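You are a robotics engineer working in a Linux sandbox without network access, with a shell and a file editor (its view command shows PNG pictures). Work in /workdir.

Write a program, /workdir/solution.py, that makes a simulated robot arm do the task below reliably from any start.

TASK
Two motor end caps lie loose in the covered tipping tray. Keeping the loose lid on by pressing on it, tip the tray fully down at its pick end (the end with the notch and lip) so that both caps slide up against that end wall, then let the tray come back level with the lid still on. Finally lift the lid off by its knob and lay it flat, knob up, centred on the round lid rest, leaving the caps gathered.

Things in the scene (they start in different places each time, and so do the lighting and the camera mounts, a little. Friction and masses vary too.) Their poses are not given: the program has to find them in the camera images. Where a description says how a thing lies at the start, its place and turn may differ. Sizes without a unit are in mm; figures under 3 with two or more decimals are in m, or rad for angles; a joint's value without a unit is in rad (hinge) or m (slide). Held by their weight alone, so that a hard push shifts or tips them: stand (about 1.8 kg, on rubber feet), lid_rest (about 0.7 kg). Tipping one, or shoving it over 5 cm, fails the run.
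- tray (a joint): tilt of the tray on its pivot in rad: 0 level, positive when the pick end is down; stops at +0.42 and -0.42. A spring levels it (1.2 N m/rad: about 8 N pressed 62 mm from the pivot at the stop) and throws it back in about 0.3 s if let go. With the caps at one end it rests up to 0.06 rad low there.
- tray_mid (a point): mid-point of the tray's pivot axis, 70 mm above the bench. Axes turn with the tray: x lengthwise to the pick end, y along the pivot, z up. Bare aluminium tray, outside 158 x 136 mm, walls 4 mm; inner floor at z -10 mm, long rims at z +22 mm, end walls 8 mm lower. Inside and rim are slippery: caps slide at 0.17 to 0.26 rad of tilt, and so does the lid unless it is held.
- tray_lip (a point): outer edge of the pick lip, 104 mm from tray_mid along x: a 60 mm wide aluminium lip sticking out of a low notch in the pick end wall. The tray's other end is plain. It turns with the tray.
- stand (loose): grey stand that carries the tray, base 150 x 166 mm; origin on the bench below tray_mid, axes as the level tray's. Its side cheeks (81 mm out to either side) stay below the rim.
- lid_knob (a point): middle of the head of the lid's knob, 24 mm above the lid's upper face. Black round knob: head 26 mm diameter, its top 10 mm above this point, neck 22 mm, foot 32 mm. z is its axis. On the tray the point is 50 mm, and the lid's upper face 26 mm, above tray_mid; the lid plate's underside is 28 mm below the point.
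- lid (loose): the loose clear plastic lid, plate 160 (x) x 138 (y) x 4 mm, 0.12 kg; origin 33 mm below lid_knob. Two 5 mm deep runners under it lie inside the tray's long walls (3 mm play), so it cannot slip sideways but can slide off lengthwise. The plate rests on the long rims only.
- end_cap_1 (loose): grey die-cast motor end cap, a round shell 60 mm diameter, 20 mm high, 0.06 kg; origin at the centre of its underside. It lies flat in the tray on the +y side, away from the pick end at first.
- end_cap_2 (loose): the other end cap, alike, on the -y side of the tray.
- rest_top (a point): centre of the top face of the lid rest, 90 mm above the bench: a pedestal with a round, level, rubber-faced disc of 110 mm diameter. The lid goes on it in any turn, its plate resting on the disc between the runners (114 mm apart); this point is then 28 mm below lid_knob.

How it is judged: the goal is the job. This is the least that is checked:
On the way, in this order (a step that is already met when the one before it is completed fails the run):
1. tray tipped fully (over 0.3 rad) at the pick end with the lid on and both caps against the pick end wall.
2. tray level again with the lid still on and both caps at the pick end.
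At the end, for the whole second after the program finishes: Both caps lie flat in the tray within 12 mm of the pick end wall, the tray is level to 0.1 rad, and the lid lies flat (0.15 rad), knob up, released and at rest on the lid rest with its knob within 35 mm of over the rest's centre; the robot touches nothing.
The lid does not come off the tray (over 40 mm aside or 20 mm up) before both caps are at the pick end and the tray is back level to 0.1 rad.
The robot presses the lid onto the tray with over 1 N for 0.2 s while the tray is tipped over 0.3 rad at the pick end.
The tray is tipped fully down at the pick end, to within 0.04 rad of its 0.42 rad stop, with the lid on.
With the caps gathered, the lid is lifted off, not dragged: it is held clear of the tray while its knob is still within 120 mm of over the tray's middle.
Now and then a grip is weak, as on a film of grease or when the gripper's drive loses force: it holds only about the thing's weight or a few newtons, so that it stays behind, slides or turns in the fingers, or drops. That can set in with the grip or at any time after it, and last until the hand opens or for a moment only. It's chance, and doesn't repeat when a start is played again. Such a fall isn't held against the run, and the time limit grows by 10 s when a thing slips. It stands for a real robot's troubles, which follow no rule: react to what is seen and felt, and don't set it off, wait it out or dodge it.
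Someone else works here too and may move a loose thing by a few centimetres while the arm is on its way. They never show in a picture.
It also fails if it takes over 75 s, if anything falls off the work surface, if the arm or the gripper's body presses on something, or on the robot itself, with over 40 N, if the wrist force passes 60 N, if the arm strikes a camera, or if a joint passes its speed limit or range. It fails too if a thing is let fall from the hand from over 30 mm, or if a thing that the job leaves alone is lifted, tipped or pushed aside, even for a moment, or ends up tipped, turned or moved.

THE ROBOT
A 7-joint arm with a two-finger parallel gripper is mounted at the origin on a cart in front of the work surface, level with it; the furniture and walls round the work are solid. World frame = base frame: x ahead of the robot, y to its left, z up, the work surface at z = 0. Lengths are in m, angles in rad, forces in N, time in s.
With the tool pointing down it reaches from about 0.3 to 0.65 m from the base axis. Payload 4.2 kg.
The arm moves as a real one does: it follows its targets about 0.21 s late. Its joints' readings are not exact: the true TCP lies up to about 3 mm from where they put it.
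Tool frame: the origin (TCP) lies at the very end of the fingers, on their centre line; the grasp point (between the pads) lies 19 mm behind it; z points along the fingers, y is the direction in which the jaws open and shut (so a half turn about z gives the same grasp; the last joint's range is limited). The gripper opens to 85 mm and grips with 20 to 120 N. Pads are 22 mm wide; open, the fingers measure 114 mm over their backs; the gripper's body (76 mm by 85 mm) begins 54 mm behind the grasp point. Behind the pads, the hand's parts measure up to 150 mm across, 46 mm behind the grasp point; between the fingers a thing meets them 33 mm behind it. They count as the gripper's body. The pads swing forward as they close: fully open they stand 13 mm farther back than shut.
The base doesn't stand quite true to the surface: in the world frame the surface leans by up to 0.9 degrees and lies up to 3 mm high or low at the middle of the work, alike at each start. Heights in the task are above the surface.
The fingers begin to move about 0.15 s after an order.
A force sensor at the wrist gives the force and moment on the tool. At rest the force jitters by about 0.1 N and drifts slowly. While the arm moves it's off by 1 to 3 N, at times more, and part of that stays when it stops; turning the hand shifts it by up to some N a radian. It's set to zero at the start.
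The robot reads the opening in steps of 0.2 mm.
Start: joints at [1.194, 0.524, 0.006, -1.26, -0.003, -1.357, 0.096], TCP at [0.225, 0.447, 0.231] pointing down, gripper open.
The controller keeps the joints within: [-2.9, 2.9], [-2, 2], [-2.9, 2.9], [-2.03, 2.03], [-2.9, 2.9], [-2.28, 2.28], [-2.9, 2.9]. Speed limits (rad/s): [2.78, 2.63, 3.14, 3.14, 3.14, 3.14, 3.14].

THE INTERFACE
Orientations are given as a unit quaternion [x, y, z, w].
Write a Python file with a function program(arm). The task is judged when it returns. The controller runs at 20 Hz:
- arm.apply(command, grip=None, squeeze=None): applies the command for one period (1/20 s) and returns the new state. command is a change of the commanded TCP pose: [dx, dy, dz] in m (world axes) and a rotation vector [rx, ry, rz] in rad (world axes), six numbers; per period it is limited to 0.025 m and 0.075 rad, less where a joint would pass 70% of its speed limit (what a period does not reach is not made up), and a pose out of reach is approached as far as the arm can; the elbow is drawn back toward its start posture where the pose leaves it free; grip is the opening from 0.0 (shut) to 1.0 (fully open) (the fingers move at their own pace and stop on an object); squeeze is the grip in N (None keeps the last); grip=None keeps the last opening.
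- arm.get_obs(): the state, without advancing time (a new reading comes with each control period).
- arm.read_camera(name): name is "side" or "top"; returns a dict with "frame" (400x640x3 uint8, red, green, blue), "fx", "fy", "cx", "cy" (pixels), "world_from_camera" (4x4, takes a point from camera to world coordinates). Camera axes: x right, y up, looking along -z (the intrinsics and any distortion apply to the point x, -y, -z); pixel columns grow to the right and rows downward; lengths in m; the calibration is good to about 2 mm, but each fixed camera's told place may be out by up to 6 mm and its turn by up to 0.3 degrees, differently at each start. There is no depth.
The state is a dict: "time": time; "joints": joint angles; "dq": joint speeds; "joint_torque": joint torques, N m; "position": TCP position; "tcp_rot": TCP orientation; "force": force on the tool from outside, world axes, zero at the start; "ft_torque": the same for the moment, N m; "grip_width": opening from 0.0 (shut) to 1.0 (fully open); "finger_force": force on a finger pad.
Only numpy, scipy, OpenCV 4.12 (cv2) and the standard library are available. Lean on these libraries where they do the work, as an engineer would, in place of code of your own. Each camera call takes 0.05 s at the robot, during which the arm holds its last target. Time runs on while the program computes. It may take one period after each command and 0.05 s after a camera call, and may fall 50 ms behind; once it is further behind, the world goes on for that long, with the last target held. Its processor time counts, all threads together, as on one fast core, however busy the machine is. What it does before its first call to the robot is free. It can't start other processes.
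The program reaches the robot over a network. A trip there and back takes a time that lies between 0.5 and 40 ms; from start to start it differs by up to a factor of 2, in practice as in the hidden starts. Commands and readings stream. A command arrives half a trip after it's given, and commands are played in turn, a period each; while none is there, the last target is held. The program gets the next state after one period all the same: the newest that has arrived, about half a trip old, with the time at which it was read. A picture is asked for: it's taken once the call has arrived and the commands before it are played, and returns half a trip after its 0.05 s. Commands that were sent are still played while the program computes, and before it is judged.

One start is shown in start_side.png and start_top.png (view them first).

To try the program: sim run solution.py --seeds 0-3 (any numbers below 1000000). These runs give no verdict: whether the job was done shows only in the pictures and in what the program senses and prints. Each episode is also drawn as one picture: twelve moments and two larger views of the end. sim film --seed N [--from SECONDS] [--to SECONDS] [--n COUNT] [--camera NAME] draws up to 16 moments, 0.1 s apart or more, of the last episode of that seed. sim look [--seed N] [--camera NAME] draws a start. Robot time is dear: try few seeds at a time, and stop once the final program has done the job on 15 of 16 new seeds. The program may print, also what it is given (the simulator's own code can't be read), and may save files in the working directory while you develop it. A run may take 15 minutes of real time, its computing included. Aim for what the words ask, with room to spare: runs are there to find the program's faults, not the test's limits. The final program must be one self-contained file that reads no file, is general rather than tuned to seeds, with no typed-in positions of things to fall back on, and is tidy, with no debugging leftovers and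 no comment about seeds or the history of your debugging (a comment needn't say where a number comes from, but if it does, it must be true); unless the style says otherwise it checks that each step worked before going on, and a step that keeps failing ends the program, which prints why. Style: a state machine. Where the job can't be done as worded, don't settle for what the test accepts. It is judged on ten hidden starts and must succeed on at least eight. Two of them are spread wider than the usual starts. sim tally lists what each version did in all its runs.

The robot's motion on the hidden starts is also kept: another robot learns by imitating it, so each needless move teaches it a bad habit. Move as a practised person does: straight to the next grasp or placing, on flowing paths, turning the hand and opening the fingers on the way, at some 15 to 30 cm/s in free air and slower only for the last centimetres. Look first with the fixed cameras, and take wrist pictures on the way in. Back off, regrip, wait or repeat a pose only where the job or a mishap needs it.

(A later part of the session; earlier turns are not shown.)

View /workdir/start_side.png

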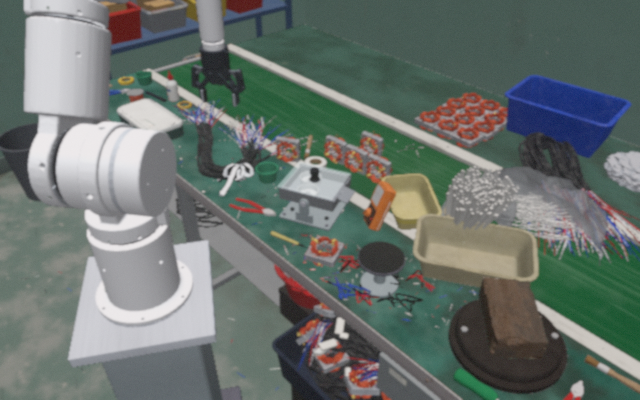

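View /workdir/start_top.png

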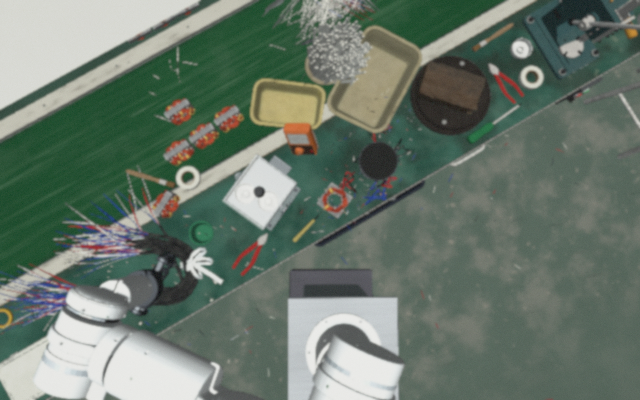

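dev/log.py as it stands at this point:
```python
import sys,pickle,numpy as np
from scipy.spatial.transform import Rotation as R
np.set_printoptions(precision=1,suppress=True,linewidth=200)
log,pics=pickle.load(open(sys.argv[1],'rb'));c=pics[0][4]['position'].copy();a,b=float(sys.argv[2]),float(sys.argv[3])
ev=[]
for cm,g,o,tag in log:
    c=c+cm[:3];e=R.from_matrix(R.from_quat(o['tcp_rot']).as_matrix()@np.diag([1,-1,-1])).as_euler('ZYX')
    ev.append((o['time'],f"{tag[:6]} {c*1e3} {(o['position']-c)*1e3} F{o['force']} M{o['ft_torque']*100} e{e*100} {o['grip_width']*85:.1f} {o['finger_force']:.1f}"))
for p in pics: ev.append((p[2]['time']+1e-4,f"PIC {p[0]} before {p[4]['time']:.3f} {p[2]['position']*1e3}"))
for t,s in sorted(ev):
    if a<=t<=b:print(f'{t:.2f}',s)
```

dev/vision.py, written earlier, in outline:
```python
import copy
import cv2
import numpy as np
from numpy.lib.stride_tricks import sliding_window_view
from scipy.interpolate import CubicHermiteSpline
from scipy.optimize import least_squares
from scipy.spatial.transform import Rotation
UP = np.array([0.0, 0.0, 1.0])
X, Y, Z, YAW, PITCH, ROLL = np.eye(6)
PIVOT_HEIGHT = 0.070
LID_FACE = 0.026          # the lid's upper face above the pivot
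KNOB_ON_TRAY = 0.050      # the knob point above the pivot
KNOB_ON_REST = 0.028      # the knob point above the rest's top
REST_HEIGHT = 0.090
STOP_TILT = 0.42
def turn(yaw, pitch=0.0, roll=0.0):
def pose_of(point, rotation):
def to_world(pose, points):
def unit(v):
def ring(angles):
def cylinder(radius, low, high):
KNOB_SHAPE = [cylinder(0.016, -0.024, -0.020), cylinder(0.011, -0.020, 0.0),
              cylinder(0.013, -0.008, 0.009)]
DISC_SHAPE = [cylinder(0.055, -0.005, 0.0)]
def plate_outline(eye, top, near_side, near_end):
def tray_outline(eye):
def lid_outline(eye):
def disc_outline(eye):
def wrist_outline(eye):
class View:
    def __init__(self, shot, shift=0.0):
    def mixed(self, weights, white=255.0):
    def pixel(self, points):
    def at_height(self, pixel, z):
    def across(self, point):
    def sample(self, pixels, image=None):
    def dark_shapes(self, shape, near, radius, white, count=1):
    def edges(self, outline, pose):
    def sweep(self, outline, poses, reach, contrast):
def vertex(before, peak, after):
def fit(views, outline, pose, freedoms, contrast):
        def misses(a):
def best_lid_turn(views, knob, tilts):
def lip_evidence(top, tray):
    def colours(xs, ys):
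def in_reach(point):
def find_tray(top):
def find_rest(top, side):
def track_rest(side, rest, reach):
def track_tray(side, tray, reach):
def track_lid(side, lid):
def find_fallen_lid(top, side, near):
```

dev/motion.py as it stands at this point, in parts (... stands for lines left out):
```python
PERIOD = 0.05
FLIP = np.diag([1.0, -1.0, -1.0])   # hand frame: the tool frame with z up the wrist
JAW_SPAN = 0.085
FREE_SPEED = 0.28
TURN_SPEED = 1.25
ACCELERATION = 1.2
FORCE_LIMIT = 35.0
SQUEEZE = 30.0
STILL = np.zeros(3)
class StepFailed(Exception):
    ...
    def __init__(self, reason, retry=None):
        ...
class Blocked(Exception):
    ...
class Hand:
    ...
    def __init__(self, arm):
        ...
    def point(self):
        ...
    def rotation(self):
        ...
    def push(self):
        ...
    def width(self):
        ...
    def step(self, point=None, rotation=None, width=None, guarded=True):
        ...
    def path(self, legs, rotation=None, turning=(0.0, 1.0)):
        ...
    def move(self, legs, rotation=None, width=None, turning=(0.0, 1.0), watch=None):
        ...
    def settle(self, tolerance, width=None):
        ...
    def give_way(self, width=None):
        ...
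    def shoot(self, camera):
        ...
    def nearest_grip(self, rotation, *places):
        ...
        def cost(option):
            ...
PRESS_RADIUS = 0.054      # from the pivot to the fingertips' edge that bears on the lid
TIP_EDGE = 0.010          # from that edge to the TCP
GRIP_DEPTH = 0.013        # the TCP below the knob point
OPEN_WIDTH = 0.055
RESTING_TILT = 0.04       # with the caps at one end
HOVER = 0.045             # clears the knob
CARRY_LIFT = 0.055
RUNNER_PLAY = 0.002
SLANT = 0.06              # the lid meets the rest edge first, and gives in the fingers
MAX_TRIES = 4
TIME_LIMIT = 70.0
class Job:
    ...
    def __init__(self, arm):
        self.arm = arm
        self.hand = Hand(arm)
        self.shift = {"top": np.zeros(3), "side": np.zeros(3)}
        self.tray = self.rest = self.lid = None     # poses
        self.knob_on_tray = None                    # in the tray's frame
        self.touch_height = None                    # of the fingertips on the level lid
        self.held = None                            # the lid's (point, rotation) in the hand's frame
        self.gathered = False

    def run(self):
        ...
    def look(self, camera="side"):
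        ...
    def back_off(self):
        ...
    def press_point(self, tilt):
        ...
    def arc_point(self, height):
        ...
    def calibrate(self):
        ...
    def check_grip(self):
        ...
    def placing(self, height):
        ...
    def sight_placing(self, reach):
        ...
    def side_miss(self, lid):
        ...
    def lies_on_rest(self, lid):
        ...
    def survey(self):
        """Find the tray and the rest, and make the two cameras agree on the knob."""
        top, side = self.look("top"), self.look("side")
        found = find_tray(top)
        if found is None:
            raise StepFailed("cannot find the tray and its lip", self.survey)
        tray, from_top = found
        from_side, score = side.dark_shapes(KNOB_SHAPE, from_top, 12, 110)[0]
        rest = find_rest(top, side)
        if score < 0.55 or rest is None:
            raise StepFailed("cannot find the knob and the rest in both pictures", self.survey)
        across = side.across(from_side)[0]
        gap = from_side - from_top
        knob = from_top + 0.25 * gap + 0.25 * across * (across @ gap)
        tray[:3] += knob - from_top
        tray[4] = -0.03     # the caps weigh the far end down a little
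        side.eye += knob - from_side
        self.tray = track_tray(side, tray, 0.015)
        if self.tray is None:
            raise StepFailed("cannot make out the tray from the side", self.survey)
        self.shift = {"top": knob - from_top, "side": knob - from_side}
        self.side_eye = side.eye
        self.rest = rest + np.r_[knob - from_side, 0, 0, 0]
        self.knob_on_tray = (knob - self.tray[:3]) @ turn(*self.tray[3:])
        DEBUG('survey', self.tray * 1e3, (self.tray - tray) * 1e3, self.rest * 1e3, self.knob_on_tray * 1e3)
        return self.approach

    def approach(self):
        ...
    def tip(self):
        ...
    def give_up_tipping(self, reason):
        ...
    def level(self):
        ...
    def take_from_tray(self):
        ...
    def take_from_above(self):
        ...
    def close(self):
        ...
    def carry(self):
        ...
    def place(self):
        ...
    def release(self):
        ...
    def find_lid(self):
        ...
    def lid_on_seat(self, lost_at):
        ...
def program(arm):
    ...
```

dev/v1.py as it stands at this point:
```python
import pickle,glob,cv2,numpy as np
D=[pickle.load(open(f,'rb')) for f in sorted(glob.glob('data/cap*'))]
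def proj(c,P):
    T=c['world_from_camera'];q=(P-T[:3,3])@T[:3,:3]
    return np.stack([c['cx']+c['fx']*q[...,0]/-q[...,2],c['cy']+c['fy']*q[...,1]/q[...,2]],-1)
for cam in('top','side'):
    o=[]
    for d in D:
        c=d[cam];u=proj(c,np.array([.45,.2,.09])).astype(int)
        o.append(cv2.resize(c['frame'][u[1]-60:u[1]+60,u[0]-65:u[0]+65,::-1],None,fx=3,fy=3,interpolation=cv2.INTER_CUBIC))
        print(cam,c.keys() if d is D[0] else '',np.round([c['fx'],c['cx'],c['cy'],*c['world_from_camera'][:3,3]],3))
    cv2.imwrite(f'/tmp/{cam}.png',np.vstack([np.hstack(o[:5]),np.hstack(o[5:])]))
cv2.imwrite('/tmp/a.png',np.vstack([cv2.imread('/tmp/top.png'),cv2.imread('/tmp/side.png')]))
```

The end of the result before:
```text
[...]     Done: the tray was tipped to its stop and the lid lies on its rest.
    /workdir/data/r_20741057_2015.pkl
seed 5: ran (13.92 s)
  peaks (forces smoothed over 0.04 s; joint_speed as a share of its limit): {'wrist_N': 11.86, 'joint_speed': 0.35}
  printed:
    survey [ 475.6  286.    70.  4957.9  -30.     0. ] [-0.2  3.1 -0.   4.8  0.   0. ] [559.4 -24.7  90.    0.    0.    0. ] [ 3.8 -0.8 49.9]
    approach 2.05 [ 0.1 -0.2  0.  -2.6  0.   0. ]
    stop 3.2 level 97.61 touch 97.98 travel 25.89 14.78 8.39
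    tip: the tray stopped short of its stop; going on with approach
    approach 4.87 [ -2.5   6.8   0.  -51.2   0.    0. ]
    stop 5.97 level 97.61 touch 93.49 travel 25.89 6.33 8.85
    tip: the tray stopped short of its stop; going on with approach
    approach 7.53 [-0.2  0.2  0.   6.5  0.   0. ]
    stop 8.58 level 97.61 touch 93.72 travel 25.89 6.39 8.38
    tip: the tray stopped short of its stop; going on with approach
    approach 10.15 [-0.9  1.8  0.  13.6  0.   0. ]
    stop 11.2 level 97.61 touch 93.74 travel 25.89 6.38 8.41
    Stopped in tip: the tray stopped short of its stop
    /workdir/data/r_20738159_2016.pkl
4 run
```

```bash
cd /workdir; python3 dev/log.py data/r_20738159_2016.pkl 2.4 3.6;echo;  python3 dev/log.py data/r_20738159_2016.pkl 5.4 6.2; echo; python3 dev/log.py data/r_20739924_2014.pkl 3.3 7; sim film --seed 5 --from 2.4 --to 7 --n 16
```

```text
2.40 tip [490.9 224.8 108.5] [ 3.2  2.6 23.4] F[-0.2 -1.3  0.7] M[-3.1 -1.9  2.1] e[181.7  -0.5  -0.9] 0.0 0.0
2.45 tip [490.9 224.9 105.6] [ 2.5  2.4 20.5] F[-0.1 -1.   0.8] M[-2.1 -2.5  1. ] e[181.8  -0.5  -0.6] 0.0 0.0
2.50 tip [490.9 224.9 103.4] [ 1.7  2.1 17. ] F[-0.1 -0.   0.5] M[-0.   1.3  0.2] e[181.8  -0.5  -0.3] 0.0 0.0
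2.55 tip [490.9 224.9 101.1] [ 1.3  1.1 14. ] F[-0.1 -0.3 -0.4] M[-1.7  5.5  0.4] e[181.7  -0.4  -0.1] 0.0 0.0
2.60 tip [490.9 224.9  98.9] [ 1.4 -0.4 12.1] F[ 0.5 -0.4  0.3] M[-3.3 -0.1  0.2] e[181.6  -0.2   0. ] 0.0 0.0
2.65 tip [491.  224.2  96.6] [ 1.6 -1.2 10.9] F[ 0.2 -0.5  0.2] M[-5.  -4.8  2.9] e[181.4  -0.    0. ] 0.0 0.0
2.70 tip [491.3 223.1  94.4] [ 1.7 -1.1 10.5] F[ 0.4 -0.4  0.2] M[-4.2  1.6 -1. ] e[181.3   0.1   0. ] 0.0 0.0
2.75 tip [491.5 222.2  92.1] [ 1.6 -0.5 10.4] F[-0.  -0.4 -0.2] M[-3.  -0.4 -1.5] e[181.4   0.2  -0.1] 0.0 0.0
2.80 tip [491.7 221.4  89.9] [ 1.5  0.4 10.5] F[ 0.6 -0.6  0.3] M[-6.7 -2.   0.6] e[181.5   0.2  -0.1] 0.0 0.0
2.85 tip [491.9 220.7  87.6] [ 0.9  1.6 10.6] F[0.  0.1 0.1] M[ 0.4 -1.2  2.2] e[181.6   0.1  -0.1] 0.0 0.0
2.90 tip [492.1 220.1  85.4] [ 0.5  2.3 10.6] F[ 0.6 -0.5  1.6] M[-9.9 -3.6  3. ] e[181.6   0.   -0.1] 0.0 0.8
2.95 tip [492.2 219.5  83.1] [ 0.4  2.4 10.7] F[ 1.1 -1.5  3.8] M[-21.8  -8.7  -0.2] e[181.7   0.   -0.2] 0.0 1.8
3.00 tip [492.3 219.2  81.3] [ 0.4  2.2 10.3] F[ 1.2 -2.8  4.9] M[-34.9 -14.7   1.6] e[181.7   0.   -0.2] 0.0 2.4
3.05 tip [492.4 218.9  79.9] [0.4 2.  9.5] F[ 1.1 -3.   5.4] M[-46.2 -18.4  -0.7] e[181.7   0.   -0.2] 0.0 3.0
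3.10 tip [492.4 218.7  78.7] [0.4 1.7 8.4] F[ 1.1 -3.1  6.8] M[-56.  -24.6  -0.5] e[181.7   0.   -0.2] -0.0 3.6
3.15 tip [492.4 218.6  77.8] [0.5 1.3 7.3] F[ 1.6 -4.6  7.6] M[-68.8 -30.4   0.1] e[181.8   0.1  -0.1] -0.0 4.0
3.20 tip [492.5 218.6  77. ] [0.5 0.9 6.2] F[ 2.5 -4.9  8.4] M[-77.7 -40.4   0.6] e[181.8   0.1  -0.1] -0.0 4.3
3.25 tip [492.5 218.6  89.2] [ 0.6  0.5 -7.6] F[ 2.1 -4.6  8.7] M[-80.2 -40.9  -0. ] e[181.8   0.1  -0.1] -0.0 4.5
3.30 tip [492.5 218.6  90.3] [ 0.6  0.2 -9.9] F[ 3.  -3.9  8.1] M[-66.6 -59.3  -0.6] e[181.8   0.1  -0.1] 0.0 4.3
3.35 tip [492.4 218.6  91.6] [  0.5   0.  -11.4] F[ 2.6 -3.1  7.6] M[-53.8 -48.2  -2.4] e[181.8   0.1  -0.1] 0.0 3.8
3.40 tip [492.4 218.7  93.2] [  0.5  -0.  -13. ] F[ 2.9 -3.4  7.2] M[-57.2 -53.2   0.3] e[181.8   0.1  -0.1] 0.0 3.9
3.45 tip [492.4 218.8  94.9] [ -0.6  -0.6 -14.5] F[ 1.6 -1.7  5.7] M[-18.8 -42.6  -0.9] e[181.8   0.1   0.3] 0.0 3.1
3.50 tip [492.4 219.   96.7] [ -1.9  -1.2 -15.5] F[3.8 0.  3.4] M[ 18.1 -82.2  -0.9] e[181.8   0.2   0.6] 0.0 2.2
3.55 tip [492.3 219.1  98.7] [ -1.9  -1.2 -15.7] F[2.5 0.4 2.1] M[ 22.9 -42.1  -0.6] e[181.8   0.1   0.7] 0.0 1.2
3.60 tip [492.3 219.3 100.8] [ -2.2  -1.4 -15.3] F[0.1 0.6 0.5] M[  7.7 -10.7  -0.7] e[181.7   0.1   0.8] 0.0 0.4

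5.42 tip [485.2 231.  101.1] [ 1.   1.3 15.5] F[ 0.8 -0.1 -0.7] M[-1.2 -2.7  1.7] e[177.9  -0.4  -0.1] 0.0 0.0
5.47 tip [485.2 231.   98.9] [ 0.1  1.1 12.7] F[ 0.2  0.1 -1.4] M[-4.2 -0.1  1.5] e[177.5  -0.2   0.1] 0.0 0.0
5.52 tip [485.4 230.3  96.6] [-0.6  1.8 11. ] F[-0.2 -0.3 -0.3] M[-2.3  0.1  2.3] e[177.2  -0.2   0.2] 0.0 0.0
5.57 tip [485.6 229.2  94.4] [-0.9  2.9 10.1] F[ 0.6 -0.5 -0.6] M[-0.2 -1.8  1.1] e[177.   -0.1   0.2] 0.0 0.0
5.62 tip [485.8 228.3  92.1] [-0.9  3.6  9.9] F[ 0.5 -0.5 -0.7] M[-1.1 -0.4  1.1] e[176.9  -0.1   0.2] 0.0 0.0
5.67 tip [485.9 227.5  89.9] [-0.8  4.1 10. ] F[ 0.  -0.7 -0.4] M[-0.9 -1.5  0.6] e[176.8  -0.1   0.1] 0.0 0.0
5.72 tip [486.1 226.7  87.6] [-0.8  4.5 10.3] F[ 0.5 -0.   0.4] M[-3.  -1.5  3.9] e[176.7  -0.2   0. ] 0.0 0.0
5.77 tip [486.2 226.1  85.4] [-0.9  4.8 10.5] F[ 0.2 -0.2  0.4] M[-2.2 -1.3  1.6] e[176.6  -0.2  -0. ] 0.0 0.0
5.82 tip [486.3 225.5  83.1] [-1.   5.  10.6] F[ 0.  -0.8  1.1] M[-3.4 -0.4  0.8] e[176.5  -0.2  -0.1] 0.0 0.0
5.87 tip [486.4 225.1  80.9] [-1.   5.  10.6] F[ 0.9 -2.7  5.5] M[-39.4 -18.4  -0.4] e[176.7  -0.1  -0.1] 0.0 2.6
5.92 tip [486.5 224.7  78.6] [-0.9  4.9 10.7] F[ 1.  -3.3  7.1] M[-54.4 -21.7  -0.8] e[176.8  -0.1  -0.1] 0.0 3.5
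5.97 tip [486.5 224.5  76.8] [-0.9  4.6 10.3] F[ 1.5 -4.6  8.9] M[-77.  -35.8  -0.6] e[176.9  -0.   -0.2] 0.0 4.5
6.02 tip [486.5 224.5  93.2] [-0.7  4.1 -8.2] F[ 2.4 -5.5  9.8] M[-100.7  -44.5   -0.8] e[176.9   0.   -0.2] -0.0 5.5
6.07 tip [486.5 224.6  94.3] [ -0.7   3.6 -11.3] F[ 5.2 -6.7  9.7] M[-110.9  -86.2    1.6] e[177.    0.1  -0.2] 0.0 5.9
6.12 tip [486.5 224.6  95.6] [ -0.8   3.3 -13.2] F[ 5.5 -4.1  7.6] M[ -70.9 -103.9   -1.1] e[177.    0.1  -0.1] 0.0 4.5
6.17 tip [486.5 224.7  97.2] [ -0.8   3.2 -14.7] F[ 6.6 -3.5  7.5] M[ -60.9 -115.3   -1.2] e[177.1   0.1  -0.1] 0.0 4.4

3.30 tip [339.  344.3  71. ] [0.1 1.  3.3] F[-2.4  3.5  6.9] M[73.3 41.9  0.4] e[249.   -0.1  -0.1] -0.0 4.3
3.35 tip [339.  344.3  70.7] [0.  1.1 2.7] F[-2.7  3.8  6.8] M[76.4 40.1  1.1] e[249.   -0.2  -0.1] -0.0 4.3
3.40 tip [339.  344.3  70.4] [-0.1  1.   2.3] F[-2.6  2.4  6.5] M[54.1 32.6  1.1] e[249.   -0.1  -0.1] -0.0 4.0
3.45 tip [339.  344.3  70.1] [-0.2  0.9  2. ] F[-2.9  3.9  6.6] M[81.7 34.6  0.7] e[249.   -0.1  -0.1] -0.0 4.1
3.50 tip [339.  344.3  69.8] [-0.3  0.8  1.7] F[-1.9  3.9  6.9] M[82.1 27.4  2.5] e[249.   -0.1  -0. ] -0.0 4.2
3.55 tip [339.  344.3  69.5] [-0.4  0.6  1.5] F[-2.1  4.5  7.1] M[81.1 27.4  1.4] e[249.   -0.1  -0. ] -0.0 4.2
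3.60 tip [339.  344.3  69.2] [-0.5  0.5  1.4] F[-2.   4.4  7.1] M[83.6 25.5  1.3] e[249.   -0.1   0. ] -0.0 4.2
3.65 tip [339.  344.3  68.9] [-0.7  0.3  1.2] F[-1.8  4.1  7.2] M[84.  24.3  1.4] e[249.   -0.1   0.1] -0.0 4.3
3.70 tip [339.  344.3  68.6] [-0.9  0.1  1.1] F[-2.   4.3  7. ] M[85.4 26.   2.7] e[249.   -0.1   0.1] -0.0 4.4
3.75 tip [339.  344.3  68.3] [-0.9  0.   1.1] F[-2.3  6.9 18.1] M[119.3  23.7   2.4] e[249.   -0.1   0.1] -0.0 9.7
3.80 tip [339.  344.3  75.4] [-0.9  0.  -6.2] F[-2.5  8.1 26.8] M[141.1  27.8   5.4] e[249.   -0.1   0.1] -0.0 13.9
3.87 PIC side before 3.800 [338.  344.2  69. ]
3.92 level [339.1 344.2  76.1] [-1.2  0.1 -6.9] F[-3.2  5.9 21.8] M[98.3 44.9  3.2] e[249.   -0.1   0. ] -0.0 11.3
3.97 level [339.2 344.1  76.9] [-1.2  0.4 -7.5] F[-5.6  1.9 14.7] M[24.5 94.5 -1.6] e[249.   -0.1  -0. ] -0.0 7.9
4.02 level [339.4 344.   78. ] [-1.5  0.2 -8.4] F[-1.7  4.9  7.4] M[91.3 30.8  2.5] e[249.   -0.1   0.1] -0.0 4.6
4.07 level [339.6 343.8  79.3] [-1.9  0.1 -9.3] F[-1.9  4.3  6.7] M[82.3 25.9  1.3] e[249.   -0.2   0.2] -0.0 4.1
4.12 level [339.9 343.6  80.7] [ -2.3  -0.  -10.2] F[-2.2  4.3  6.7] M[84.1 34.4  1.1] e[249.   -0.2   0.4] -0.0 4.1
4.17 level [340.2 343.4  82.2] [ -2.8  -0.1 -11.3] F[-2.3  4.6  6.5] M[86.2 37.4  0.6] e[249.   -0.2   0.5] -0.0 4.1
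4.22 level [340.5 343.1  83.8] [ -3.2  -0.2 -12.3] F[-2.   4.7  6. ] M[89.1 41.6  1.5] e[249.   -0.2   0.6] -0.0 3.9
4.27 level [341.  342.8  85.5] [ -3.5  -0.  -13. ] F[-2.3  5.5  5.4] M[102.6  46.6  -0.1] e[249.   -0.2   0.6] -0.0 3.8
4.32 level [341.4 342.4  87.2] [ -3.8   0.2 -13.5] F[-2.5  4.8  5. ] M[92.4 42.7  1.6] e[249.   -0.2   0.7] -0.0 3.5
4.37 level [342. 342.  89.] [ -4.1   0.3 -13.7] F[-2.5  3.6  4.8] M[79.9 37.9  2.1] e[249.   -0.2   0.7] -0.0 3.1
4.42 level [342.6 341.6  90.8] [ -4.3   0.4 -13.9] F[-2.1  3.9  4.1] M[71.6 29.3  1.7] e[249.   -0.2   0.7] -0.0 2.7
4.47 level [343.2 341.   92.6] [ -4.6   0.5 -13.8] F[-0.6  3.4  3. ] M[67.2  5.   2.2] e[249.1  -0.2   0.7] -0.0 1.9
4.52 level [343.9 340.5  94.3] [ -4.8   0.8 -13. ] F[-1.1  1.9  1.1] M[32.6  6.6  2.9] e[249.1  -0.1   0.8] -0.0 1.0
4.57 level [344.1 340.4  95.9] [ -4.4   0.7 -11.9] F[-0.5 -0.1 -0.2] M[-4.6 -0.2  0.1] e[249.2  -0.1   0.7] -0.0 0.1
4.62 level [344.1 340.4  97.5] [ -3.6   0.8 -10.6] F[-0.1  0.  -0.6] M[-0.9 -2.6 -0.8] e[249.2  -0.1   0.6] 0.0 0.0
4.67 level [344.1 340.4  99. ] [-2.9  1.2 -9.2] F[-0.1  0.  -0.4] M[-1.  -2.1  2.3] e[249.3  -0.1   0.4] 0.0 0.0
4.72 level [344.1 340.4 100.3] [-2.3  1.4 -8. ] F[-0.3  0.4 -0.5] M[-1.2 -1.1 -0.7] e[249.3  -0.1   0.2] 0.0 0.0
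4.77 level [344.1 340.4 101.5] [-1.9  1.6 -6.8] F[-0.9  0.1 -0.7] M[ 1.9 -0.1 -0.1] e[249.3  -0.1   0.1] 0.0 0.0
4.82 level [344.1 340.4 102.5] [-1.5  1.5 -5.9] F[-0.5  0.6 -0.4] M[ 1.3 -0.8  0.2] e[249.3  -0.1   0. ] 0.0 0.0
4.87 level [344.1 340.4 103.3] [-1.2  1.4 -5. ] F[-0.3  0.6 -0.5] M[-1.4 -0.2  2.2] e[249.2  -0.1   0. ] 0.0 0.0
4.92 level [344.1 340.4 103.3] [-1.   1.3 -3.5] F[-0.5  0.  -0.8] M[-0.5  0.8 -1.1] e[249.2  -0.1  -0. ] 0.0 0.0
4.99 PIC side before 4.917 [343.4 341.4 101.6]
5.04 take_f [344.8 339.7 103.3] [-1.1  1.6 -0.9] F[-0.  -0.2 -0.8] M[-1.1  0.2 -0.1] e[249.1  -0.1  -0. ] 0.5 0.0
5.09 take_f [346.8 337.6 103.3] [-2.9  3.5 -0.3] F[ 0.1 -0.5 -0.4] M[-1.4  0.3  0.9] e[249.   -0.1  -0. ] 7.2 0.0
5.14 take_f [349.9 334.3 103.3] [-5.9  6.5 -0. ] F[ 0.  -0.2 -0.5] M[-0.6  0.6  0.1] e[249.   -0.1  -0. ] 14.4 0.0
5.19 take_f [353.9 330.3 103.3] [-9.5 10.3  0.1] F[-0.1  0.1 -0.5] M[ 0.  -0.8  0.4] e[249.1  -0.   -0. ] 21.9 0.0
5.24 take_f [358.4 325.6 103.3] [-13.4  14.3   0.3] F[-0.2 -0.1 -0.2] M[2.2 1.5 1.4] e[249.3   0.   -0. ] 29.4 0.0
5.29 take_f [363.3 320.6 103.3] [-16.9  17.9   0.5] F[-0.2  0.3 -0.9] M[2.8 2.3 0.5] e[249.4   0.2  -0. ] 36.8 0.0
5.34 take_f [368.3 315.4 103.3] [-19.6  20.4   0.8] F[-0.7  0.2 -0.3] M[ 2.8  3.3 -0.1] e[249.3   0.3  -0. ] 44.3 0.0
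5.39 take_f [373.2 310.3 103.3] [-21.4  21.9   1. ] F[-0.3  0.2  0.1] M[ 1.   2.5 -0.3] e[249.2   0.5  -0. ] 51.8 0.0
5.44 take_f [377.7 305.7 103.3] [-22.1  22.2   1.4] F[-0.1 -0.   0.2] M[0.4 1.5 1.1] e[249.    0.7  -0. ] 55.0 0.0
5.49 take_f [381.6 301.6 103.3] [-21.5  21.1   1.8] F[ 0.1 -0.3 -1.1] M[ 1.2  3.2 -0.1] e[248.8   1.1   0. ] 55.0 0.0
5.54 take_f [384.8 298.4 103.3] [-19.4  18.5   2.4] F[ 0.7 -0.1 -1.8] M[-0.5 -0.4 -1.1] e[248.7   1.6   0.1] 55.0 0.0
5.59 take_f [386.8 296.3 103.3] [-16.5  15.2   3. ] F[-0.3 -0.7 -0.6] M[-3.7  5.  -0.4] e[248.6   2.1   0.1] 55.0 0.0
5.64 take_f [387.5 295.5 103.3] [-12.   11.8   3.3] F[ 0.2 -0.7 -0.1] M[-1.5 -0.3  0.4] e[248.5   2.6  -0.1] 55.0 0.0
5.69 close [387.5 295.5 103.3] [-7.6  8.   3.2] F[ 0.  -0.   0.4] M[ 0.5 -2.7 -0.5] e[248.5   3.   -0.2] 55.0 0.0
5.74 close [387.5 295.5 103.3] [-4.6  4.8  2.6] F[-0.  -0.1  0.1] M[-0.9 -1.1  0.1] e[248.4   3.3  -0.2] 55.0 0.0
5.79 close [387.5 295.5 103.3] [-2.6  2.4  1.8] F[ 0.3 -0.6 -0.9] M[-1.3 -2.2  0.4] e[248.4   3.5  -0.1] 55.0 0.0
5.84 close [387.5 295.5 103.3] [-1.5  1.1  1.1] F[-0.3 -0.8 -0.6] M[-1.8 -0.1  0.7] e[248.5   3.6   0. ] 55.0 0.0
5.89 close [387.5 295.5 103.3] [-1.   0.5  0.7] F[-0.4  0.  -0.8] M[-0.9  1.2  1.4] e[248.6   3.7   0.1] 55.0 0.0
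5.94 close [387.5 295.5 103.3] [-0.7  0.3  0.5] F[-0.2  0.1 -0.9] M[ 1.9  2.6 -0.5] e[248.7   3.7   0.1] 55.0 0.0
5.99 close [387.5 295.5 103.3] [-0.3  0.1  0.4] F[-0.4  0.1 -0.9] M[3.4 0.4 0.5] e[248.7   3.8   0.1] 51.5 0.0
6.04 close [387.5 295.5 103.3] [ 0.  -0.1  0.5] F[-0.5  0.3  0.1] M[18.4 -4.7  1.2] e[248.8   3.8   0.1] 44.3 0.8
6.09 close [387.5 295.5 103.3] [1.8 1.3 1. ] F[ 9.4 13.8 12.4] M[ 261.2 -182.5    5.6] e[248.7   3.9  -0.5] 37.1 8.0
6.14 close [387.5 295.5 103.3] [3.6 2.8 1.8] F[11.  15.4 11.7] M[ 291.2 -204.2    4.1] e[248.8   4.   -1. ] 29.6 9.1
6.19 close [387.5 295.5 103.3] [4.  2.8 2.1] F[ 0.6  4.7 21.7] M[103.2 -19.2   4. ] e[248.8   4.1  -1. ] 24.6 28.2
6.24 close [387.5 295.5 103.3] [4.3 2.4 2.2] F[ 3.2  8.6 16.3] M[178.6 -75.5   3.3] e[248.8   4.1  -1. ] 24.6 28.5
6.29 carry [387.5 295.5 107.3] [ 4.5  2.1 -1.7] F[ 5.6 11.2 12.2] M[ 227.5 -112.1    6.2] e[248.7   4.2  -1. ] 24.6 28.7
6.34 carry [387.5 295.5 113.4] [ 4.6  2.  -7.7] F[ 6.7 12.6 10. ] M[ 255.7 -130.2    5.8] e[248.7   4.2  -1.1] 24.6 28.8
6.39 carry [387.5 295.5 120.5] [  4.8   1.9 -14.8] F[ 4.9 10.7  3.8] M[218.8 -93.8   3.7] e[248.8   4.2  -1.1] 24.4 29.2
6.44 carry [387.5 295.5 127.6] [  5.    1.8 -21.5] F[ 3.8  7.4 -1.6] M[163.4 -79.6   2.8] e[248.8   4.2  -1. ] 24.4 29.5
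6.49 carry [387.5 295.5 133.5] [  4.4   1.1 -26.3] F[ 5.   7.3 -4.2] M[ 172.8 -112.3    4.3] e[248.8   4.2  -0.6] 24.4 29.6
6.54 carry [389.  291.7 140.1] [  2.2   4.  -30.1] F[ 4.2  6.  -4.4] M[ 142.5 -109.2    1.6] e[248.8   4.1  -0.2] 24.4 29.6
6.59 carry [392.6 282.1 147.2] [ -2.4  12.6 -32.8] F[-0.   0.5 -1. ] M[6.9 6.4 0.9] e[248.7   4.1   0.3] 24.4 30.0
6.64 carry [397.5 269.5 153.5] [ -8.1  24.2 -33.3] F[-0.   0.9 -1.8] M[2.4 3.5 1.7] e[248.9   4.    0.6] 24.4 30.0
6.69 carry [402.5 256.4 157.6] [-13.2  36.  -30.5] F[-0.8  2.  -2.3] M[10.3  6.7 -1.1] e[249.4   4.    0.6] 24.4 30.0
6.74 carry [406.7 245.3 158.5] [-16.2  43.6 -23.7] F[-0.6  1.9 -1.6] M[14.7  8.2  2.3] e[249.9   4.1   0.5] 24.4 30.0
6.79 carry [410.7 234.8 158.5] [-17.   47.4 -15.9] F[-0.5  1.4 -2.4] M[11.2  9.1  1.1] e[250.    4.3   0.2] 24.4 30.0
6.84 carry [414.9 223.9 158.5] [-16.1  49.3  -8.9] F[-0.8  0.9 -2.5] M[4.1 5.4 1.8] e[249.5   4.5  -0.2] 24.4 30.0
6.89 carry [419.1 212.8 158.5] [-14.5  50.7  -3.3] F[-0.2 -0.2 -2.5] M[2.7 4.  1.2] e[248.3   4.6  -0.8] 24.4 30.0
6.94 carry [423.5 201.4 158.5] [-12.8  51.8   0.7] F[-0.   0.3 -0.9] M[0.5 1.1 0.7] e[246.7   4.8  -1.2] 24.4 30.0
6.99 carry [427.9 189.8 158.5] [-12.   52.6   2.8] F[ 1.6  0.  -2. ] M[ 0.6  1.4 -0.6] e[244.7   4.9  -1.4] 24.4 30.0
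picture: /workdir/pics/part_1_5.png
```

```bash
cd /workdir; cat > dev/t8.py <<'E'
import sys;sys.path.insert(0,'dev')
from vision import *
import pickle,glob,time
np.set_printoptions(precision=1,suppress=True,linewidth=200)
rows=[]
for f in sys.argv[1:]:
    log,pics=pickle.load(open(f,'rb'));row=[]
    J0=[p[5] for p in pics if p[3]=='approach'][0]
    for n,d,o,tag,b,J in pics:
        if tag not in('survey','level'):continue
        if tag=='survey':J=J0
        v=View(d,J['shift'][n]);tr=J['tray'];k=to_world(tr,J['knob_on_tray'])
        u=np.round(v.pixel(tr[:3]+.03*UP));im=cv2.resize(cv2.getRectSubPix(v.rgb,(91,71),tuple(u)),None,fx=7,fy=7,interpolation=cv2.INTER_CUBIC)
        P=[v.edges(tray_outline,tr)[1],v.pixel(k+KNOB_SHAPE[0][:24:2]),v.pixel(k+KNOB_SHAPE[2][24::2])]
        if tag=='level':P.append(v.pixel(o['position'])[None])
        for q in np.vstack(P):cv2.circle(im,tuple(np.int32((q-u+[45.5,35.5])*7)),1,(255,0,0),-1)
        row.append(im)
    rows.append(np.hstack(row[:3]))
cv2.imwrite('/tmp/a.png',np.vstack(rows)[...,::-1])
E
python3 dev/t8.py data/r_20739924_2014.pkl data/r_20743578_2013.pkl data/r_20741057_2015.pkl
```

View /tmp/a.png

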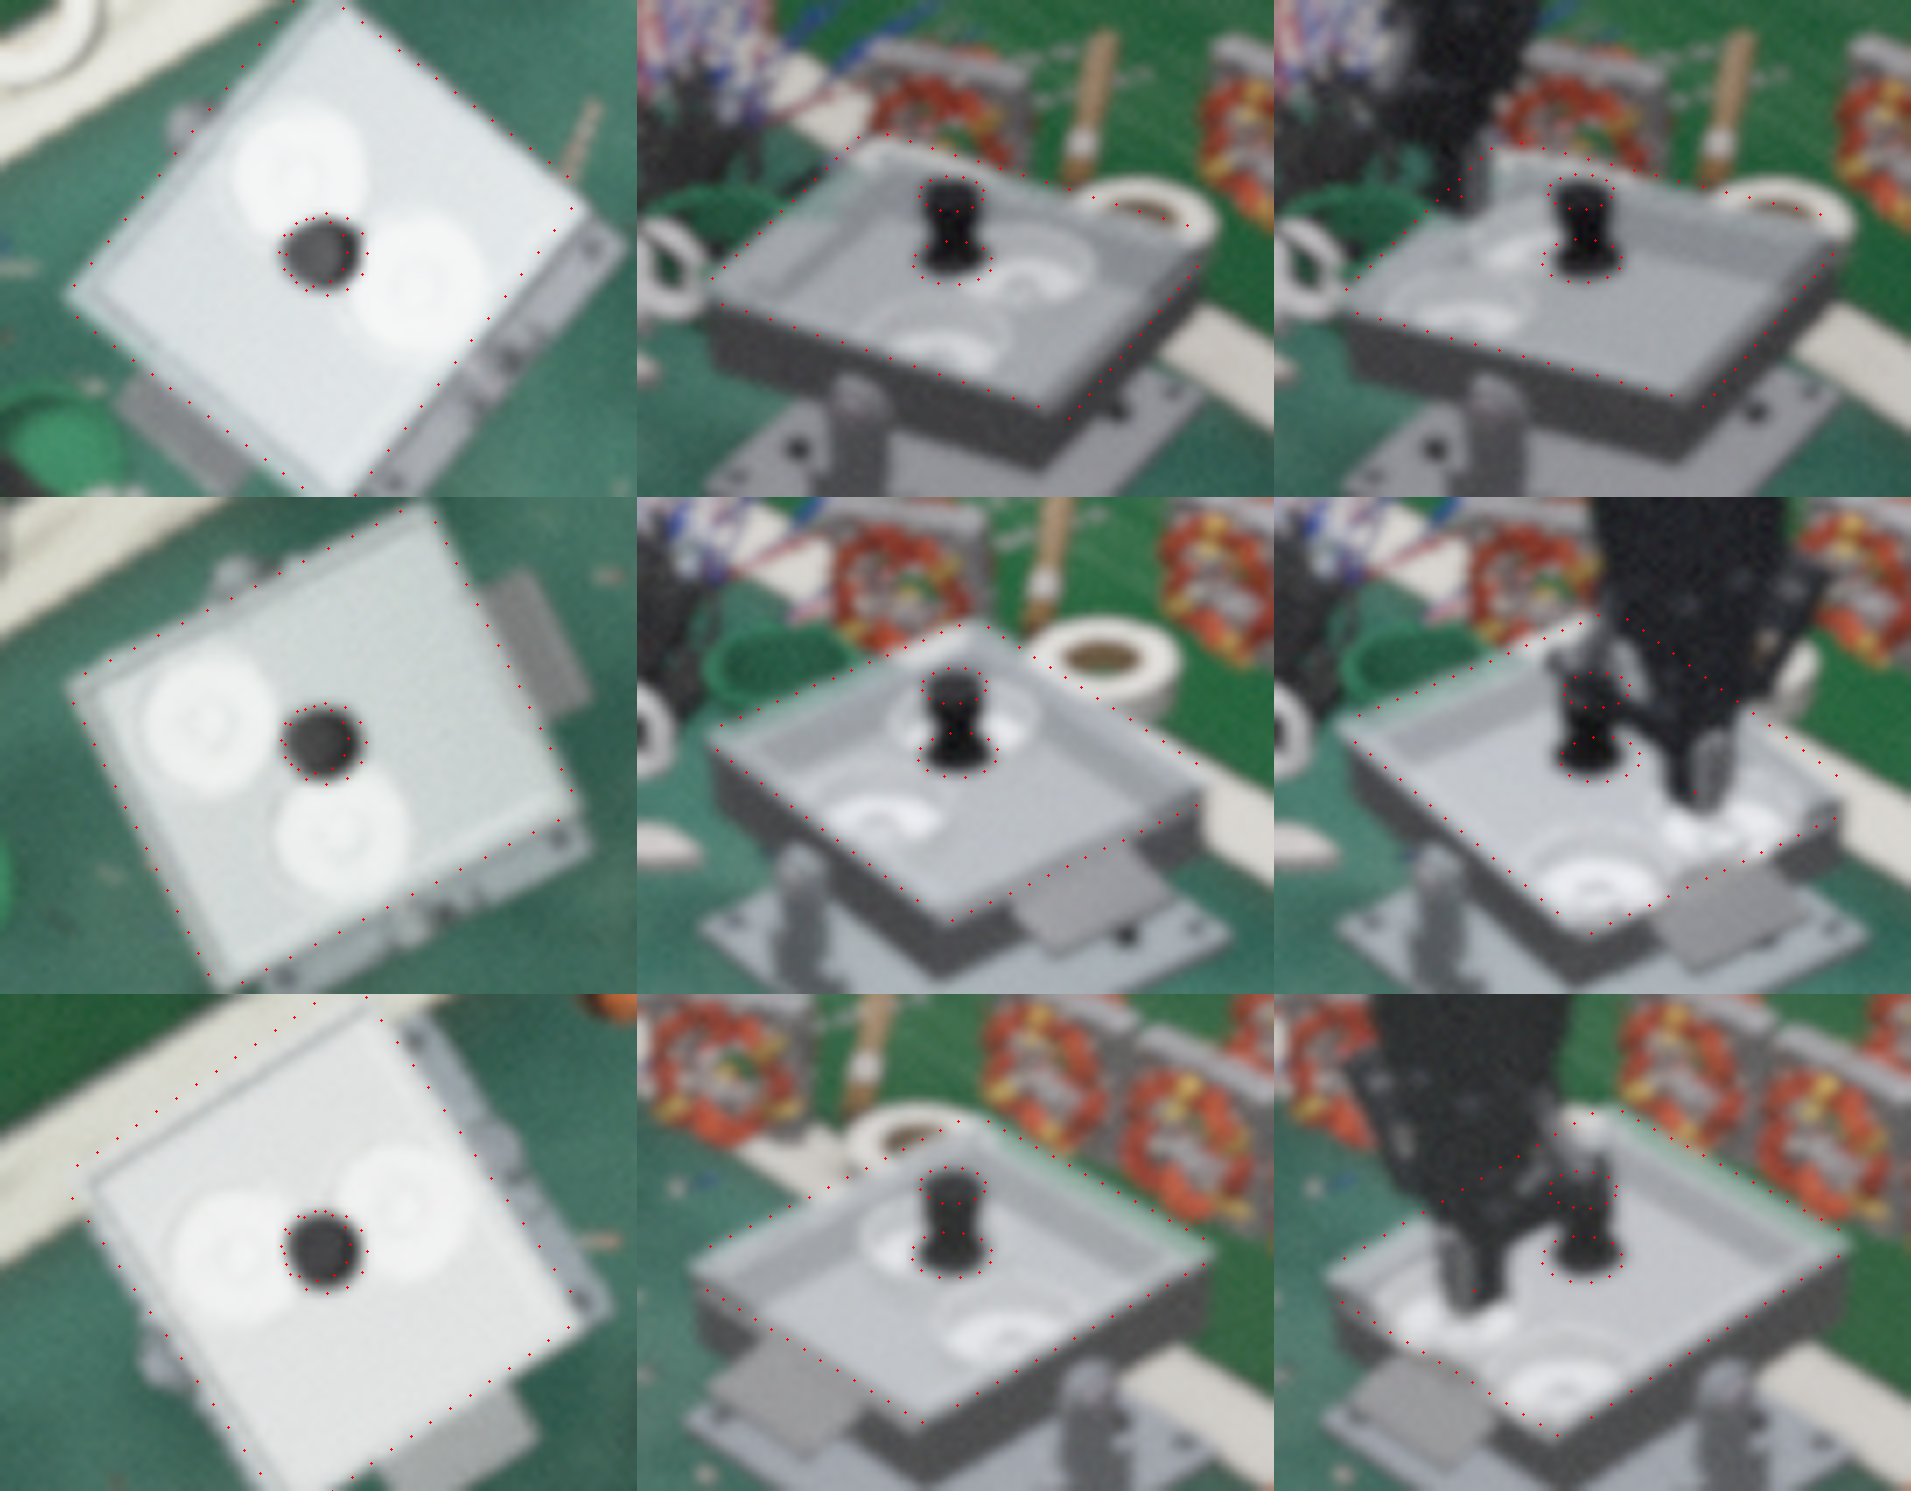

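```bash
cd /workdir; cat > dev/t9.py <<'E'
import sys,pickle,numpy as np
from scipy.spatial.transform import Rotation as R
np.set_printoptions(precision=1,suppress=True,linewidth=200)
for f in sys.argv[1:]:
    log,pics=pickle.load(open(f,'rb'));print(f)
    for i,(c,g,o,t) in enumerate(log):
        if (t=='close' and o['grip_width']*85<50) or (t=='carry' and log[i-2][3]=='close'):
            H=R.from_quat(o['tcp_rot']).as_matrix()@np.diag([1,-1,-1])
            print(' ',t,round(o['grip_width']*85,1),round(o['finger_force'],1),o['position']*1e3,'F',o['force']@H,'M',o['ft_torque']@H*100,'jaw',H[:2,1]*10)
E
python3 dev/t9.py data/r_205* data/r_207*; sim film --seed 3 --from 5.7 --to 6.6 --n 6
```

```text
data/r_20533071_1837.pkl
  close 44.3 0.0 [386.5 297.7 104.2] F [ 0.2  0.2 -0.4] M [ 0.5 -1.9  1.2] jaw [-6.1 -7.9]
  close 37.1 8.9 [387.6 298.4 104.6] F [  0.1 -18.9   9.3] M [-349.9   -0.8   -7.1] jaw [-6.1 -7.9]
  close 29.6 9.1 [389.5 300.2 105.2] F [ -0.1 -20.   10.3] M [-354.2   -4.4   -5.5] jaw [-6.1 -7.9]
  close 24.1 38.2 [390.1 300.5 105.6] F [ 1.9 -1.7 20.4] M [-29.4 -43.6  -0.1] jaw [-6.1 -7.9]
  close 24.1 38.3 [390.3 300.1 105.7] F [ 2.1 -6.3 15.2] M [-127.8  -46.3   -1. ] jaw [-6.1 -7.9]
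  carry 24.1 38.5 [390.5 299.9 105.7] F [ 2.  -9.2 11.4] M [-185.3  -50.2   -2.1] jaw [-6.1 -7.9]
  carry 24.1 38.6 [390.6 299.8 105.8] F [  2.2 -10.6   9.5] M [-211.2  -51.2   -2.8] jaw [-6.1 -7.9]
data/r_20535991_1839.pkl
  close 44.3 0.0 [474.6 271.8 105.5] F [-0.2 -0.3 -0.5] M [0.4 6.3 1.2] jaw [-9.7 -2.4]
  close 36.8 0.0 [474.6 271.9 105. ] F [-0.4 -0.1 -0.5] M [-2.7  5.7  0.8] jaw [-9.7 -2.4]
  close 29.4 0.0 [474.6 272.  104.7] F [-0.3 -0.1 -0.4] M [-1.6  5.7  0.5] jaw [-9.7 -2.4]
  close 23.4 38.1 [475.5 272.6 104.8] F [-0.6 -1.7  8.8] M [-28.1  -4.7  -1.3] jaw [-9.7 -2.4]
  close 23.4 38.3 [475.7 272.7 104.9] F [-0.7  0.6  3.4] M [ 0.6  6.6 -0.7] jaw [-9.7 -2.4]
  carry 23.4 38.2 [475.7 272.7 104.9] F [-0.5  0.5  3.2] M [ 2.8  2.3 -0.2] jaw [-9.7 -2.4]
  carry 23.4 38.3 [475.7 272.7 104.9] F [-0.3  0.5  3.2] M [1.6 1.1 0.9] jaw [-9.7 -2.4]
data/r_20538543_1838.pkl
  close 44.3 0.0 [458.2 238.  101.4] F [ 0.1  0.  -0.4] M [2.1 1.1 0.6] jaw [-6.  8.]
  close 36.8 0.0 [458.3 238.1 101.4] F [ 0.2  0.2 -0.2] M [ 1.4  0.7 -1. ] jaw [-6.  8.]
  close 29.4 0.0 [458.3 238.3 101.4] F [ 0.2  0.4 -0.1] M [ 1.1  3.8 -1.1] jaw [-6.  8.]
  close 24.4 38.6 [458.5 238.3 101.5] F [-0.7  2.  11.3] M [33.5 19.9  0.2] jaw [-6.  8.]
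  close 24.4 38.7 [458.6 238.4 101.5] F [-1.2  1.7  9.6] M [24.9 27.   2.2] jaw [-6.  8.]
  carry 24.4 38.8 [458.6 238.4 101.5] F [-1.3  1.1 10.6] M [13.7 29.6  1.1] jaw [-6.  8.]
  carry 24.4 38.9 [458.7 238.4 101.5] F [-1.6  1.  12. ] M [16.2 33.8  1.9] jaw [-6.  8.]
data/r_20546630_1835.pkl
  close 45.5 0.0 [404.2 263.9 102.9] F [ 0.  -0.1  0. ] M [ 0.   2.7 -0.1] jaw [-9.  -4.3]
  close 38.1 0.0 [404.2 264.  102.9] F [-0.1 -0.  -0. ] M [-1.4  2.6 -0.2] jaw [-9.  -4.3]
  close 30.6 0.0 [404.2 264.1 102.9] F [-0.2 -0.1  0.1] M [-2.1  2.8 -1. ] jaw [-9.  -4.3]
  close 24.4 38.7 [404.3 264.2 103. ] F [-0.7  0.6 10.9] M [12.2  6.4 -1.6] jaw [-9.  -4.3]
  close 24.1 38.5 [404.3 264.2 102.9] F [-0.3  0.5 13.4] M [5.7 0.5 0.1] jaw [-9.  -4.3]
  carry 24.1 38.5 [404.3 264.2 102.9] F [-0.4  0.6 13.4] M [5.  0.3 1.2] jaw [-9.  -4.3]
  carry 24.1 38.5 [404.3 264.2 102.9] F [-0.3  0.6 13.3] M [4.  0.7 0.9] jaw [-9.  -4.3]
  close 45.5 0.0 [ 578.8 -169.7  101.1] F [ 0.1  0.3 -0.2] M [-1.7  0.  -0.7] jaw [-9.1  4.1]
  close 38.1 0.0 [ 578.5 -170.6  100.8] F [-0.4 -0.2  0.2] M [-1.7 -0.4 -0.8] jaw [-9.1  4.1]
  close 30.6 0.6 [ 578.2 -171.3  100.6] F [-0.2 -0.4  1.7] M [1.4 1.7 0.7] jaw [-9.1  4.1]
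  close 25.9 35.0 [ 578.  -171.6  100.6] F [ 3.   6.7 26.8] M [130.  -50.5  -6.2] jaw [-9.1  4.1]
  close 25.9 36.8 [ 578.1 -171.7  100.5] F [ 5.2 10.3 33.1] M [196.9 -93.8  -7.9] jaw [-9.1  4.1]
  close 45.5 0.0 [ 580.6 -170.7  101.4] F [-0.  -0.1  0.5] M [-0.2  0.5  1.1] jaw [-9.2  3.9]
  close 38.1 0.0 [ 580.6 -170.7  101.3] F [ 0.2 -0.1  0.3] M [ 1.3 -1.5 -0.9] jaw [-9.2  3.9]
  close 30.6 0.4 [ 580.4 -171.   101.2] F [0.1 0.7 1.3] M [7.5 1.8 1. ] jaw [-9.2  3.9]
  close 24.9 34.1 [ 580.2 -171.6  101.3] F [ 3.8  6.2 23.9] M [ 87.9 -66.4  -4.1] jaw [-9.2  3.9]
  close 24.9 34.4 [ 580.1 -172.   101.2] F [ 8.2  3.  25.6] M [  35.4 -139.8   -1.1] jaw [-9.2  3.9]
  carry 24.9 34.4 [ 580.  -172.3  101.2] F [ 7.7  3.3 25.6] M [  41.8 -137.8   -3.1] jaw [-9.2  3.9]
  carry 24.9 34.3 [ 580.  -172.4  101.2] F [ 7.9  3.1 25.4] M [  36.1 -140.7   -1.3] jaw [-9.2  3.9]
data/r_20738159_2016.pkl
data/r_20739924_2014.pkl
  close 44.3 0.8 [387.6 295.4 103.8] F [0.5 0.1 0.2] M [-17.5  -7.5   0.5] jaw [-6.1 -7.9]
  close 37.1 8.0 [389.3 296.8 104.4] F [  0.5 -16.8  12.4] M [-318.3  -14.    -7. ] jaw [-6.1 -7.9]
  close 29.6 9.1 [391.1 298.3 105.1] F [  0.1 -19.1  11.6] M [-355.2  -15.   -10.4] jaw [-6.1 -7.9]
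  close 24.6 28.2 [391.5 298.3 105.4] F [ 1.5 -4.3 21.7] M [-93.7 -47.6  -0.4] jaw [-6.1 -7.9]
  close 24.6 28.5 [391.8 297.9 105.5] F [ 2.  -9.  16.3] M [-187.7  -48.7   -5. ] jaw [-6.1 -7.9]
  carry 24.6 28.7 [392.1 297.7 105.6] F [  1.8 -12.5  12.2] M [-248.8  -49.5   -4.7] jaw [-6.1 -7.9]
  carry 24.6 28.8 [392.2 297.5 105.6] F [  1.9 -14.2  10. ] M [-282.1  -52.2   -6.5] jaw [-6.1 -7.9]
data/r_20741057_2015.pkl
  close 44.3 0.0 [462.4 239.3 103.3] F [ 0.1 -0.1  0.2] M [-0.8  1.8  1. ] jaw [-5.5  8.4]
  close 36.8 0.0 [462.5 239.5 103.3] F [ 0.1 -0.2  0.3] M [-1.7  2.   1.7] jaw [-5.5  8.4]
  close 29.4 0.0 [462.5 239.6 103.2] F [ 0.1 -0.   0.1] M [ 0.8  3.4 -0.5] jaw [-5.5  8.4]
  close 24.6 28.8 [462.6 239.7 103.3] F [-0.   1.6 11.3] M [36.2 -1.   5.3] jaw [-5.5  8.4]
  close 24.6 28.8 [462.8 239.8 103.3] F [-0.5  1.6 10.4] M [33.7  9.8  7.8] jaw [-5.5  8.4]
  carry 24.6 29.0 [462.9 239.8 103.3] F [-0.6  2.1 11.4] M [42.  12.4  6.7] jaw [-5.5  8.4]
  carry 24.6 29.1 [462.9 239.9 103.3] F [-0.7  2.2 13.8] M [45.7 12.7  6.9] jaw [-5.5  8.4]
data/r_20743578_2013.pkl
  close 45.5 0.0 [404.  262.9 102.7] F [-0.4  0.3 -0.4] M [ 0.3  3.2 -1.6] jaw [-9.  -4.3]
  close 38.1 0.0 [404.  263.1 102.7] F [-0.3  0.2 -0.4] M [ 0.6  2.3 -1.2] jaw [-9.  -4.3]
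  close 30.6 0.0 [404.  263.2 102.7] F [-0.2  0.4 -0.1] M [-0.6  1.5 -0.1] jaw [-9.  -4.3]
  close 24.6 28.9 [404.1 263.3 102.7] F [-0.4  0.3  8.1] M [-2.6  1.3  1. ] jaw [-9.  -4.3]
  close 24.6 28.9 [404.1 263.3 102.7] F [-0.4  0.2  9.5] M [0.8 0.6 1.2] jaw [-9.  -4.3]
  carry 24.6 28.9 [404.1 263.3 102.7] F [-0.4  0.3  9.3] M [ 1.5  2.8 -2.1] jaw [-9.  -4.3]
  carry 24.6 28.9 [404.1 263.3 102.7] F [-0.5  0.3  9.4] M [ 1.8  1.2 -1.1] jaw [-9.  -4.3]
picture: /workdir/pics/part_2_3.png
```

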